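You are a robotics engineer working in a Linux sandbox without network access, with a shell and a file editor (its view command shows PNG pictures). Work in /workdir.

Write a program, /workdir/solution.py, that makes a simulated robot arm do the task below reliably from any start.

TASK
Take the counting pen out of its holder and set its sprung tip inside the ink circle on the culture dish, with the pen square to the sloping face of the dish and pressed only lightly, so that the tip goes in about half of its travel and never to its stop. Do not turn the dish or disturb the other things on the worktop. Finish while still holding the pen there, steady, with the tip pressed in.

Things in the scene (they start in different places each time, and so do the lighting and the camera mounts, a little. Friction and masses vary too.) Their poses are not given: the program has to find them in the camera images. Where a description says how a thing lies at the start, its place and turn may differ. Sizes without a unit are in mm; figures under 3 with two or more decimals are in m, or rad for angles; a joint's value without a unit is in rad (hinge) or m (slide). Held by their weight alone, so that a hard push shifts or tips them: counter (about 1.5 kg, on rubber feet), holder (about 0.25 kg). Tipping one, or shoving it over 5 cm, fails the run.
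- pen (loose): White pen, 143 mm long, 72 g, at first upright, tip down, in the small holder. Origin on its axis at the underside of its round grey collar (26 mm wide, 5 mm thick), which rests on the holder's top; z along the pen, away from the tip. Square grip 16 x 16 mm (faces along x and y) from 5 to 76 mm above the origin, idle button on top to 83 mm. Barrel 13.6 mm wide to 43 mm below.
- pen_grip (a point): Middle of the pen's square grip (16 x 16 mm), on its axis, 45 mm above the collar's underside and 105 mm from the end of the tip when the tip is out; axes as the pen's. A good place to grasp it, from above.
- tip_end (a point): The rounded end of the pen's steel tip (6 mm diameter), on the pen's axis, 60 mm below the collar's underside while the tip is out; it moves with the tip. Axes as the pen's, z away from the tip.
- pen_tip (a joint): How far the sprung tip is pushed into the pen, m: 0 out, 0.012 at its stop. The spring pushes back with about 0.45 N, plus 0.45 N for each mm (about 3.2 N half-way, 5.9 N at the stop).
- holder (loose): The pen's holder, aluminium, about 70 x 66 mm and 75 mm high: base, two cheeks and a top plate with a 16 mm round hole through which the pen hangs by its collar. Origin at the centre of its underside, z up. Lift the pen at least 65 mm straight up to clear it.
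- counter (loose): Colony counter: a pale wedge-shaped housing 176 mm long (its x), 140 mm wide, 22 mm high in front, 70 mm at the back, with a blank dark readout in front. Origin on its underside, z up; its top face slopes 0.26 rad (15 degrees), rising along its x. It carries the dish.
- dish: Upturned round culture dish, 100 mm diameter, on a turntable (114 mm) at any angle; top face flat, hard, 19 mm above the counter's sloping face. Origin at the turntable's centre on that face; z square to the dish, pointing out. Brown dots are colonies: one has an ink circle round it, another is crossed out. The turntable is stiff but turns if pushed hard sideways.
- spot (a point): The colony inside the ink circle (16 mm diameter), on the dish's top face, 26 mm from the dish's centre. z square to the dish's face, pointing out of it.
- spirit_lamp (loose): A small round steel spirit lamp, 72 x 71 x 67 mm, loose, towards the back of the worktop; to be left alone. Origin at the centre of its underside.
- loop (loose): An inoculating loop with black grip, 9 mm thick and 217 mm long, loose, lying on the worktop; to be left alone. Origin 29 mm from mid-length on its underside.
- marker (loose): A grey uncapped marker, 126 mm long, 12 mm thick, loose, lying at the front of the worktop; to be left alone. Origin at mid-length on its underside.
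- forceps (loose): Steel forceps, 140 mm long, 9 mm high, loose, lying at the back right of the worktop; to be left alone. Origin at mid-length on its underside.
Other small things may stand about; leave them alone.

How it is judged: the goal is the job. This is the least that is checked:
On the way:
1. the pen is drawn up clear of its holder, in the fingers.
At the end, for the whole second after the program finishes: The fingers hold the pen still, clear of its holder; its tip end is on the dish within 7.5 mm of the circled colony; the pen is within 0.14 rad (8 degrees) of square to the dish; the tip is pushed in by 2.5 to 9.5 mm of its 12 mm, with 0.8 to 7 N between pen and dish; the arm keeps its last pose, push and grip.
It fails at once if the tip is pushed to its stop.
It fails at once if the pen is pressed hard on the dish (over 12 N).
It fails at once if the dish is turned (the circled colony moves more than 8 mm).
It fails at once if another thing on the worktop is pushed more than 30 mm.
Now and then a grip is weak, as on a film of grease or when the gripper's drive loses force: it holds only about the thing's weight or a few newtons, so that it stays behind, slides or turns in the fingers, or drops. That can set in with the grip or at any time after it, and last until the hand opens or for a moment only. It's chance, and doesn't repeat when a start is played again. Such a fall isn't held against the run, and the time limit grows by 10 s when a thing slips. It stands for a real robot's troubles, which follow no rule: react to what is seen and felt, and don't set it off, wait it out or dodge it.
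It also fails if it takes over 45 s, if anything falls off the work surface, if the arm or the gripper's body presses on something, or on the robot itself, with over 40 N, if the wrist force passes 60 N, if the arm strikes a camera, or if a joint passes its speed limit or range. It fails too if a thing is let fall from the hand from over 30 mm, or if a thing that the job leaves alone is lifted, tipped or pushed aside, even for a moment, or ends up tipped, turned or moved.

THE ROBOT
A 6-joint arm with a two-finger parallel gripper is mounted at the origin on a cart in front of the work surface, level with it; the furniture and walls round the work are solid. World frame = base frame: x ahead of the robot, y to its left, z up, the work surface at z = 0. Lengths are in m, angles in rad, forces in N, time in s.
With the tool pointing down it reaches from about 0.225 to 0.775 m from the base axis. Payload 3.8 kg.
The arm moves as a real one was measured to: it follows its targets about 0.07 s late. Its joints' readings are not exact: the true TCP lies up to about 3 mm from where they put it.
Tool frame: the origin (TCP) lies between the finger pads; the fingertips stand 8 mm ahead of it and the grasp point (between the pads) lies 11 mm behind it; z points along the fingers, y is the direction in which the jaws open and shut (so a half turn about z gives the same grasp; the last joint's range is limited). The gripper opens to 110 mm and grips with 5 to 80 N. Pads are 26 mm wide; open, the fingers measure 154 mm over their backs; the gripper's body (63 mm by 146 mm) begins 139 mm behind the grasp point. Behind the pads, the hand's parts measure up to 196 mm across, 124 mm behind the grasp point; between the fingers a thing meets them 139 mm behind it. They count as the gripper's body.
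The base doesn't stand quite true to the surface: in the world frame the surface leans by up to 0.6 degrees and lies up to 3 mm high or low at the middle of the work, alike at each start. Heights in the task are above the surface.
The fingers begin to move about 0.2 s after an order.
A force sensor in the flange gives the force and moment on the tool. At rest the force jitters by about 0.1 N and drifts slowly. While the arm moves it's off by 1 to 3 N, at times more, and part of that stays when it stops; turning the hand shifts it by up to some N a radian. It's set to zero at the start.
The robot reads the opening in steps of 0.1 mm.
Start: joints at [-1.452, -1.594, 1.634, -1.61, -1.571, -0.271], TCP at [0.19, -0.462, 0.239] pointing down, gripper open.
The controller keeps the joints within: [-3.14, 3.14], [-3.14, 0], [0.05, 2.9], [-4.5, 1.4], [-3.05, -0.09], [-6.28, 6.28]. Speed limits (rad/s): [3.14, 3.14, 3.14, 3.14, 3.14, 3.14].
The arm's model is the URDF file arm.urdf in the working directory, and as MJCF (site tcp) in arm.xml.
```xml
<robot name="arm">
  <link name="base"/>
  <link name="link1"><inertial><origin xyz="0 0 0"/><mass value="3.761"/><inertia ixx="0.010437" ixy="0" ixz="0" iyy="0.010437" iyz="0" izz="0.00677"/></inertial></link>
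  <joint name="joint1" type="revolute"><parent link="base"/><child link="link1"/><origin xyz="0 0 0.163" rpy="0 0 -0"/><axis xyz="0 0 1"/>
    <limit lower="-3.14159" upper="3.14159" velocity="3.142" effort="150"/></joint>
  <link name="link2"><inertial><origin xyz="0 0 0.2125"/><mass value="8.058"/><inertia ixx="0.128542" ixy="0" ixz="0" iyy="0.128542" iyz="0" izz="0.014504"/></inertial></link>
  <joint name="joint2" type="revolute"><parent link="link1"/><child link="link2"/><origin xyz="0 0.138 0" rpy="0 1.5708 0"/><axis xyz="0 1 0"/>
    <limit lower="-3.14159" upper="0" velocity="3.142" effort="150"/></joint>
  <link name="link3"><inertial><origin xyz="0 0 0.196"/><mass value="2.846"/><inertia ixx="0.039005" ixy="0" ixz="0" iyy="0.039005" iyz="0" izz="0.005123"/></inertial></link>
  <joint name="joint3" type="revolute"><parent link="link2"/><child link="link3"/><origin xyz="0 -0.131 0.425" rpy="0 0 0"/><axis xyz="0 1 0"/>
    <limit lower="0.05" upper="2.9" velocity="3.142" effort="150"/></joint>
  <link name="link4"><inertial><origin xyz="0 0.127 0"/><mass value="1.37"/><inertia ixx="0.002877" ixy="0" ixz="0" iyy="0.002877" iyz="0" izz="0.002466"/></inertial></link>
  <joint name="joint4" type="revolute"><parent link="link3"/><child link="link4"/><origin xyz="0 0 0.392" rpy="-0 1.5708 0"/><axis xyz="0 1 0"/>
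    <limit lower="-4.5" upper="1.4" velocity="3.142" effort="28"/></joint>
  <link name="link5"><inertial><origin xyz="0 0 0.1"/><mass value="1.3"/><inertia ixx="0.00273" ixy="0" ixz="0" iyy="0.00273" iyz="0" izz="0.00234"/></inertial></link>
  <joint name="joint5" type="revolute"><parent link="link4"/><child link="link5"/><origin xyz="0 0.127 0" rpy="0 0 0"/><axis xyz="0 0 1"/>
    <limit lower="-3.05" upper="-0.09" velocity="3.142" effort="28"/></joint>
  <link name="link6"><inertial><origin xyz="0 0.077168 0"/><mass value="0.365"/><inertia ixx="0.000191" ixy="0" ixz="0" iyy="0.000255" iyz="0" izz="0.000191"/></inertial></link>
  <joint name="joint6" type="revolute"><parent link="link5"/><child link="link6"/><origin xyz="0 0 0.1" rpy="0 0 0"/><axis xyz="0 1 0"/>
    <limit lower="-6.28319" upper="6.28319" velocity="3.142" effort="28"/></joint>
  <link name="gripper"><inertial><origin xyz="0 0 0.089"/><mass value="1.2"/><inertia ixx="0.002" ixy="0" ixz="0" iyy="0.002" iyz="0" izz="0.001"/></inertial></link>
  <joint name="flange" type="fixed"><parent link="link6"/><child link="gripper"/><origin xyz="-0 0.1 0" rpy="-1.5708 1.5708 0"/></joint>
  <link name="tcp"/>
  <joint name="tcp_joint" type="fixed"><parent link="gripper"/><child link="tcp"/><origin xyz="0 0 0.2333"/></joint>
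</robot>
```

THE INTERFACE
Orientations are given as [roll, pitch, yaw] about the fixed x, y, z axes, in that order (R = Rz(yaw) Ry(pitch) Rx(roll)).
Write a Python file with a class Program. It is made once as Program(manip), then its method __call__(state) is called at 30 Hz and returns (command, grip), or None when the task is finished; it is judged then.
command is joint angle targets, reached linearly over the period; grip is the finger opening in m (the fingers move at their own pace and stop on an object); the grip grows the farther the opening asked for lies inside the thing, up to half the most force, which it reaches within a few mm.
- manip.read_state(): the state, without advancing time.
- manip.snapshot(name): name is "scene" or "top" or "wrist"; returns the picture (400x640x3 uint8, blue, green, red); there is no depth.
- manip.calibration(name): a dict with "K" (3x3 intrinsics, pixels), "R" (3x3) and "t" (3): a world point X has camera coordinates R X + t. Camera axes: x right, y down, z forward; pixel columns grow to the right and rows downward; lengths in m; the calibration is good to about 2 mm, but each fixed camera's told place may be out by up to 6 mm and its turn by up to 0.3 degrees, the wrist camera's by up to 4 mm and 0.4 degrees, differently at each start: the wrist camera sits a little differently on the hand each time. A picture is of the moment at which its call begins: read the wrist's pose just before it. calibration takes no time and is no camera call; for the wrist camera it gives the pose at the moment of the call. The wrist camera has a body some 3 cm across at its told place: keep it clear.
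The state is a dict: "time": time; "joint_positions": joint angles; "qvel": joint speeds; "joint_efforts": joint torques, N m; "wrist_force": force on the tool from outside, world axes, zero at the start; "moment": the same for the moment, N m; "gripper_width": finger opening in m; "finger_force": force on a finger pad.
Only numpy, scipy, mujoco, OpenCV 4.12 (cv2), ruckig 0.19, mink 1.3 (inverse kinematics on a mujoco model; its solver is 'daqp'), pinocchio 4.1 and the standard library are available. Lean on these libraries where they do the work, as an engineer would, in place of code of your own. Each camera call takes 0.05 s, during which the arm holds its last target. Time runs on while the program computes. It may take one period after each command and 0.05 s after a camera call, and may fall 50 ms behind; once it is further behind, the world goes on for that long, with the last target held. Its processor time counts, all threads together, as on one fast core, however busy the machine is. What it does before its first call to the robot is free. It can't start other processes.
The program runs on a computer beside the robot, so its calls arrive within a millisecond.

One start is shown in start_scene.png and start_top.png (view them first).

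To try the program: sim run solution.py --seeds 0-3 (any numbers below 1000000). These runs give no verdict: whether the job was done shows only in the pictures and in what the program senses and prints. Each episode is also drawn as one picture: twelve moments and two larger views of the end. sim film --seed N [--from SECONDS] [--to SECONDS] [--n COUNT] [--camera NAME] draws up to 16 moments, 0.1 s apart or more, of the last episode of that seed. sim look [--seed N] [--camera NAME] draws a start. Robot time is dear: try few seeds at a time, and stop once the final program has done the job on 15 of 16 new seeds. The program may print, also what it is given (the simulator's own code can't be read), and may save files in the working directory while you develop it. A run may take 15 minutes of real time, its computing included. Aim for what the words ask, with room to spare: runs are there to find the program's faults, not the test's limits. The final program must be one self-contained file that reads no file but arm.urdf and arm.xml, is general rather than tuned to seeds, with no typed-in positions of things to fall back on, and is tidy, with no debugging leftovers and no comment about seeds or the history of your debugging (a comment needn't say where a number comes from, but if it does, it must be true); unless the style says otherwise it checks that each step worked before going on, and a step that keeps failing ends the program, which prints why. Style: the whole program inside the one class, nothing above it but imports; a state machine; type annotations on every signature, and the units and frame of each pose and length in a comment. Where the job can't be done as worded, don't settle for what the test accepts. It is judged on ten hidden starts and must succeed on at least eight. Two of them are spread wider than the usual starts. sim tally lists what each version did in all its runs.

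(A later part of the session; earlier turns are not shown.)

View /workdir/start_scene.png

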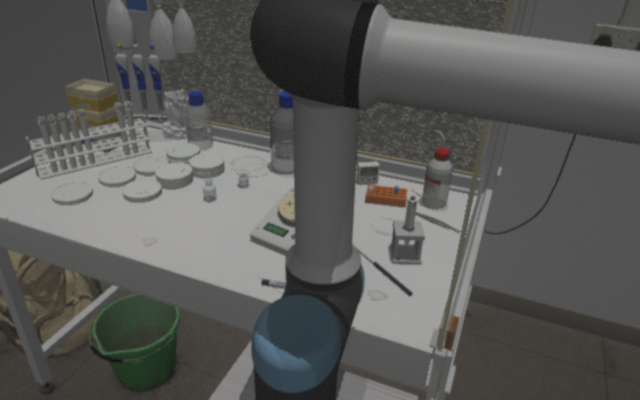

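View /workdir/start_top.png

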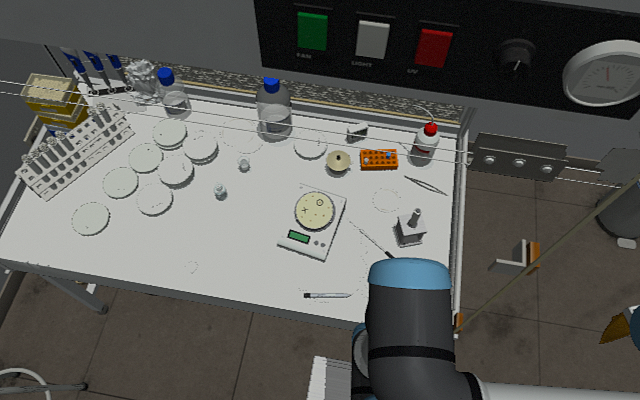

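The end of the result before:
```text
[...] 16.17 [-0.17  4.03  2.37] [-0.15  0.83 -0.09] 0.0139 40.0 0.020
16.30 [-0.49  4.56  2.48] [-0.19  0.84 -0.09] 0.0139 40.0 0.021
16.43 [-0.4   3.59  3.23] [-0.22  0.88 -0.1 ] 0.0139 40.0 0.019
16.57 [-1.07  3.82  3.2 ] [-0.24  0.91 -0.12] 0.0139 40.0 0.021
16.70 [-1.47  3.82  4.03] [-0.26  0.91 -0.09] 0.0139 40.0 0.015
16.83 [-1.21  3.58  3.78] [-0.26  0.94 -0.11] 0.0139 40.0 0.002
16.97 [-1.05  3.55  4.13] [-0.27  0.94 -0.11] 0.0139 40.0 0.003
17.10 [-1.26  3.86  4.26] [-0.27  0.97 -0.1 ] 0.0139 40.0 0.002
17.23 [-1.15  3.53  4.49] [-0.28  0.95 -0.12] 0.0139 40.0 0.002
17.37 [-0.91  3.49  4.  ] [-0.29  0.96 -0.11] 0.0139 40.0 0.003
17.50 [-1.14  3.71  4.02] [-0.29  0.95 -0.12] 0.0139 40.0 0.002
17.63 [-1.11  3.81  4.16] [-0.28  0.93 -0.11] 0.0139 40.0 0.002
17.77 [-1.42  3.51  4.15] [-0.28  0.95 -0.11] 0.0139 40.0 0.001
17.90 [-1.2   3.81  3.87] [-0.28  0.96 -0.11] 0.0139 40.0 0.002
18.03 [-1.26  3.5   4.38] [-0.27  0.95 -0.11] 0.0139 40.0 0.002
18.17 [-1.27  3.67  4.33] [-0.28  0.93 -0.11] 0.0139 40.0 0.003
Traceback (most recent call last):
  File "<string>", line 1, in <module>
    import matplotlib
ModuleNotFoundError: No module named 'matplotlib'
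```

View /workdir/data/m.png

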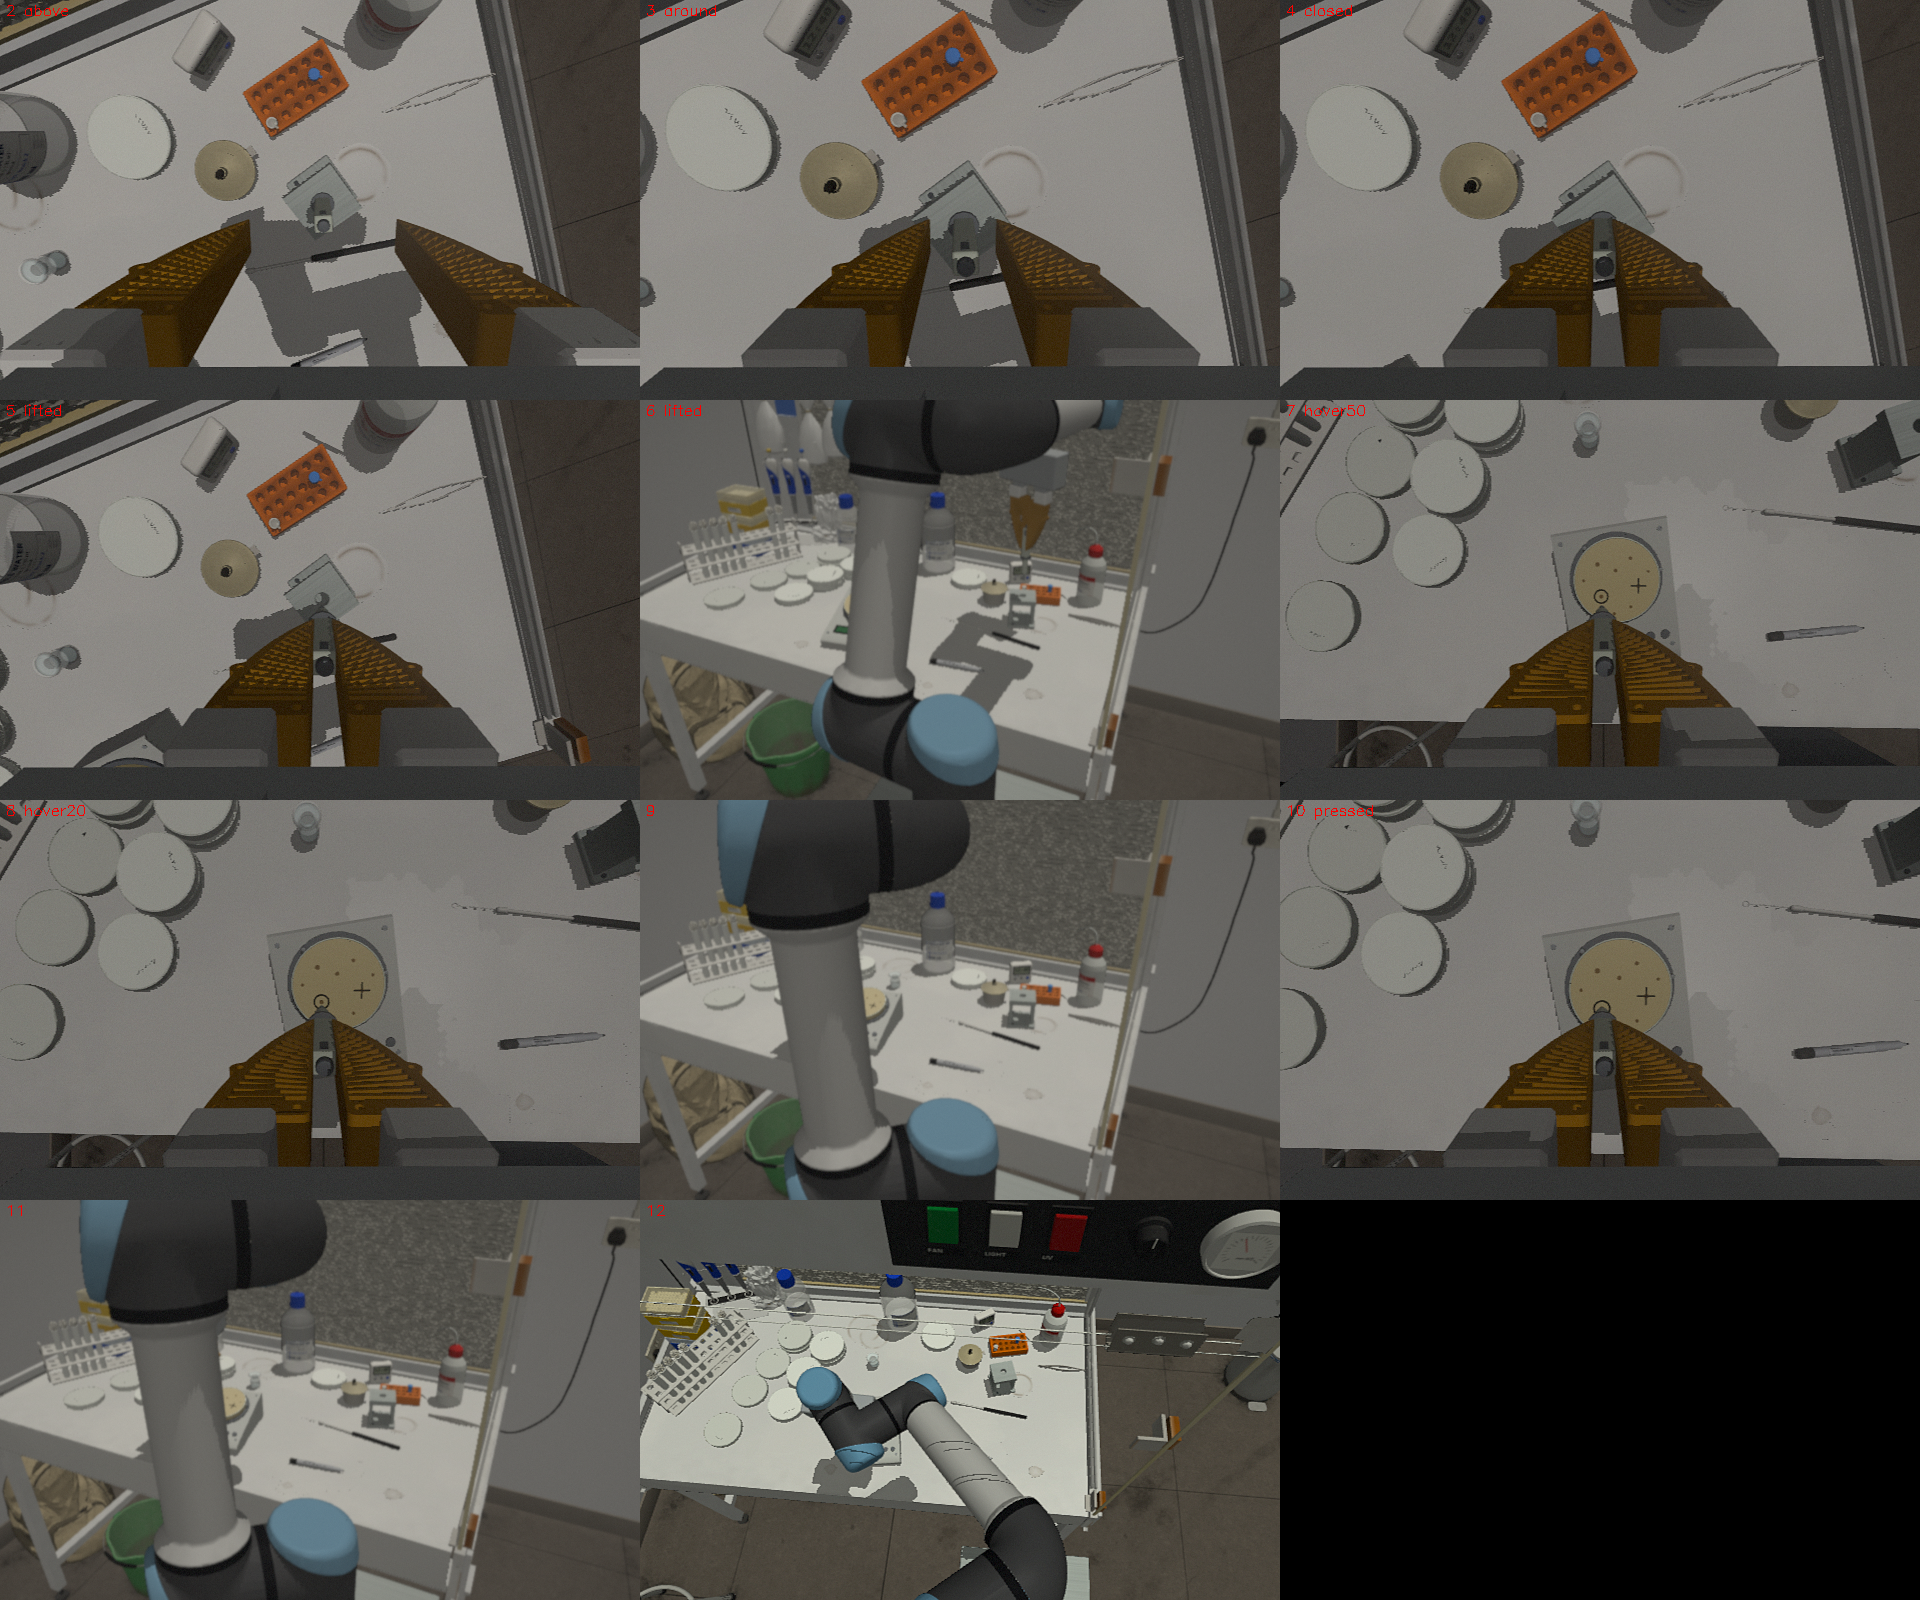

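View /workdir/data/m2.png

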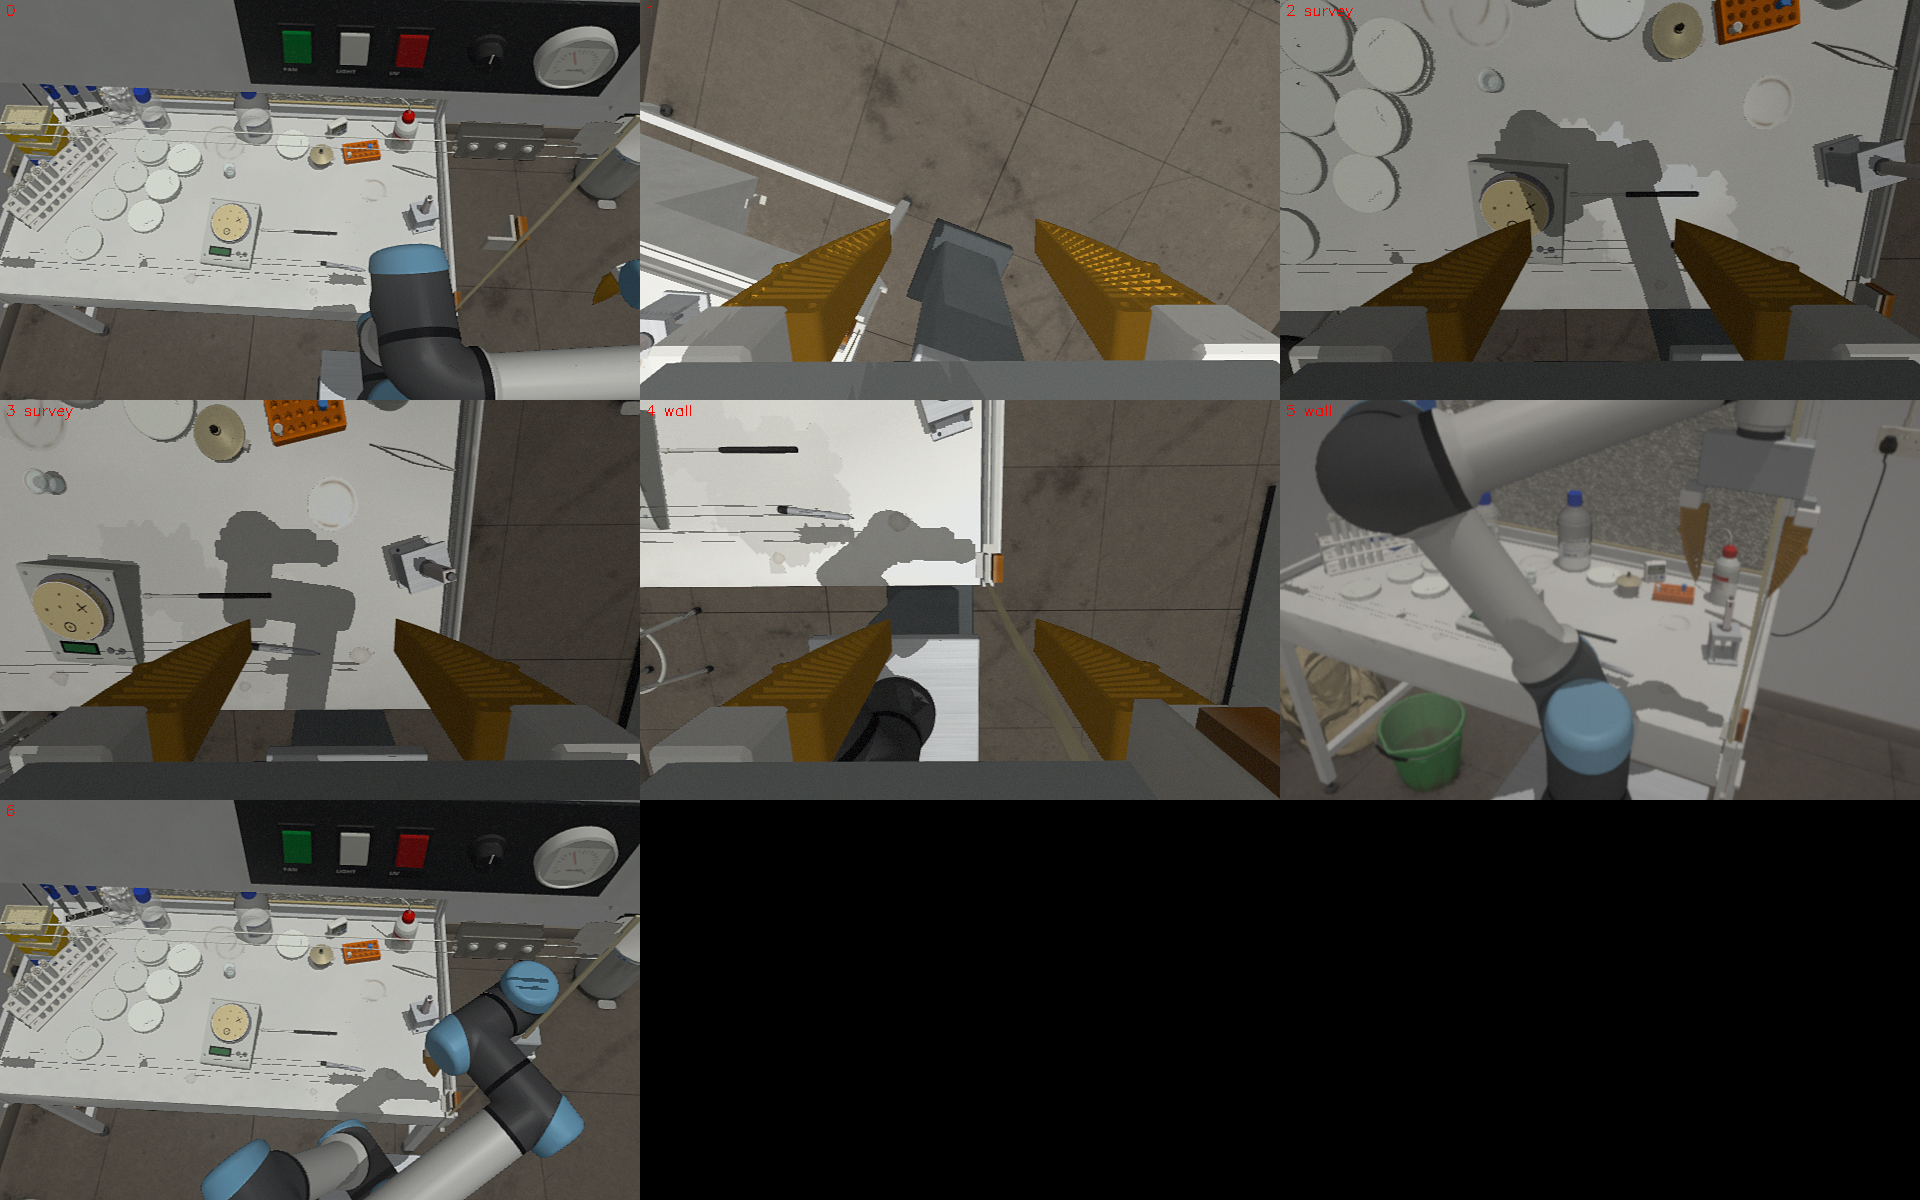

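```bash
cd /workdir; cat > dev/z.py <<'E'
import pickle,cv2,numpy as np
from mont import mont
np.set_printoptions(precision=2,suppress=True,linewidth=170)
sh,lg=pickle.load(open('data/r_160554.pkl','rb'))
def crop(i,u,v,r=50):
    return cv2.convertScaleAbs(cv2.resize(cv2.getRectSubPix(sh[i]['im'],(2*r,2*r),(u,v)),(600,600),interpolation=cv2.INTER_CUBIC),alpha=1.5)
cv2.imwrite('data/m.png',mont([crop(i,323,236) for i in (2,3,4,5,7,10)],3))
sh,lg=pickle.load(open('data/r_161221.pkl','rb'))
F=np.array([l['wrist_force'] for l in lg]);V=np.array([abs(l['qvel']).max() for l in lg]);t=np.array([l['time'] for l in lg])
k=(t>9.5)&(t<18);f=F[k]-F[k].mean(0);print(V[k].mean(),f.std(0))
for lag in (1,2,4,8,16,32): print(lag,(f[lag:]*f[:-lag]).mean(0)/f.var(0))
print(F[k][::3,2])
E
python dev/z.py;  python dev/mont.py data/m2.png 4 pics/look_{18..41}.png
```

View /workdir/data/m.png

View /workdir/data/m2.png

```text
0.03675503672252177 [0.42 0.42 0.46]
1 [0.57 0.47 0.61]
2 [0.43 0.29 0.41]
4 [0.16 0.13 0.25]
8 [ 0.06 -0.    0.07]
16 [0.01 0.04 0.05]
32 [ 0.01 -0.01  0.01]
[-0.97 -0.84  0.15  0.52  0.4   0.09 -0.25  0.27 -0.3  -0.41 -0.85 -0.25  0.16  0.47  0.49 -0.17  0.49 -0.49 -0.02  0.21 -0.25  0.94 -0.03  0.16 -0.36 -0.45 -0.16 -0.03
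 -0.38  0.69 -0.35 -0.08  0.3   0.26  0.4  -0.33  0.24  0.79 -0.52 -0.66  0.32  0.25 -0.08  0.59  0.44  0.17  0.32 -0.73  0.16 -0.62 -0.13 -0.86  0.11 -0.4  -0.72 -1.16
 -0.69 -0.27 -0.38 -0.72 -0.11 -0.57  0.21 -0.57 -0.28 -0.02 -0.31  0.43 -0.46  0.03  0.15  0.03  0.85  0.4   0.54 -0.05  0.12  0.25 -0.05 -0.36 -0.16 -0.66 -0.18 -0.08
 -0.08]
```

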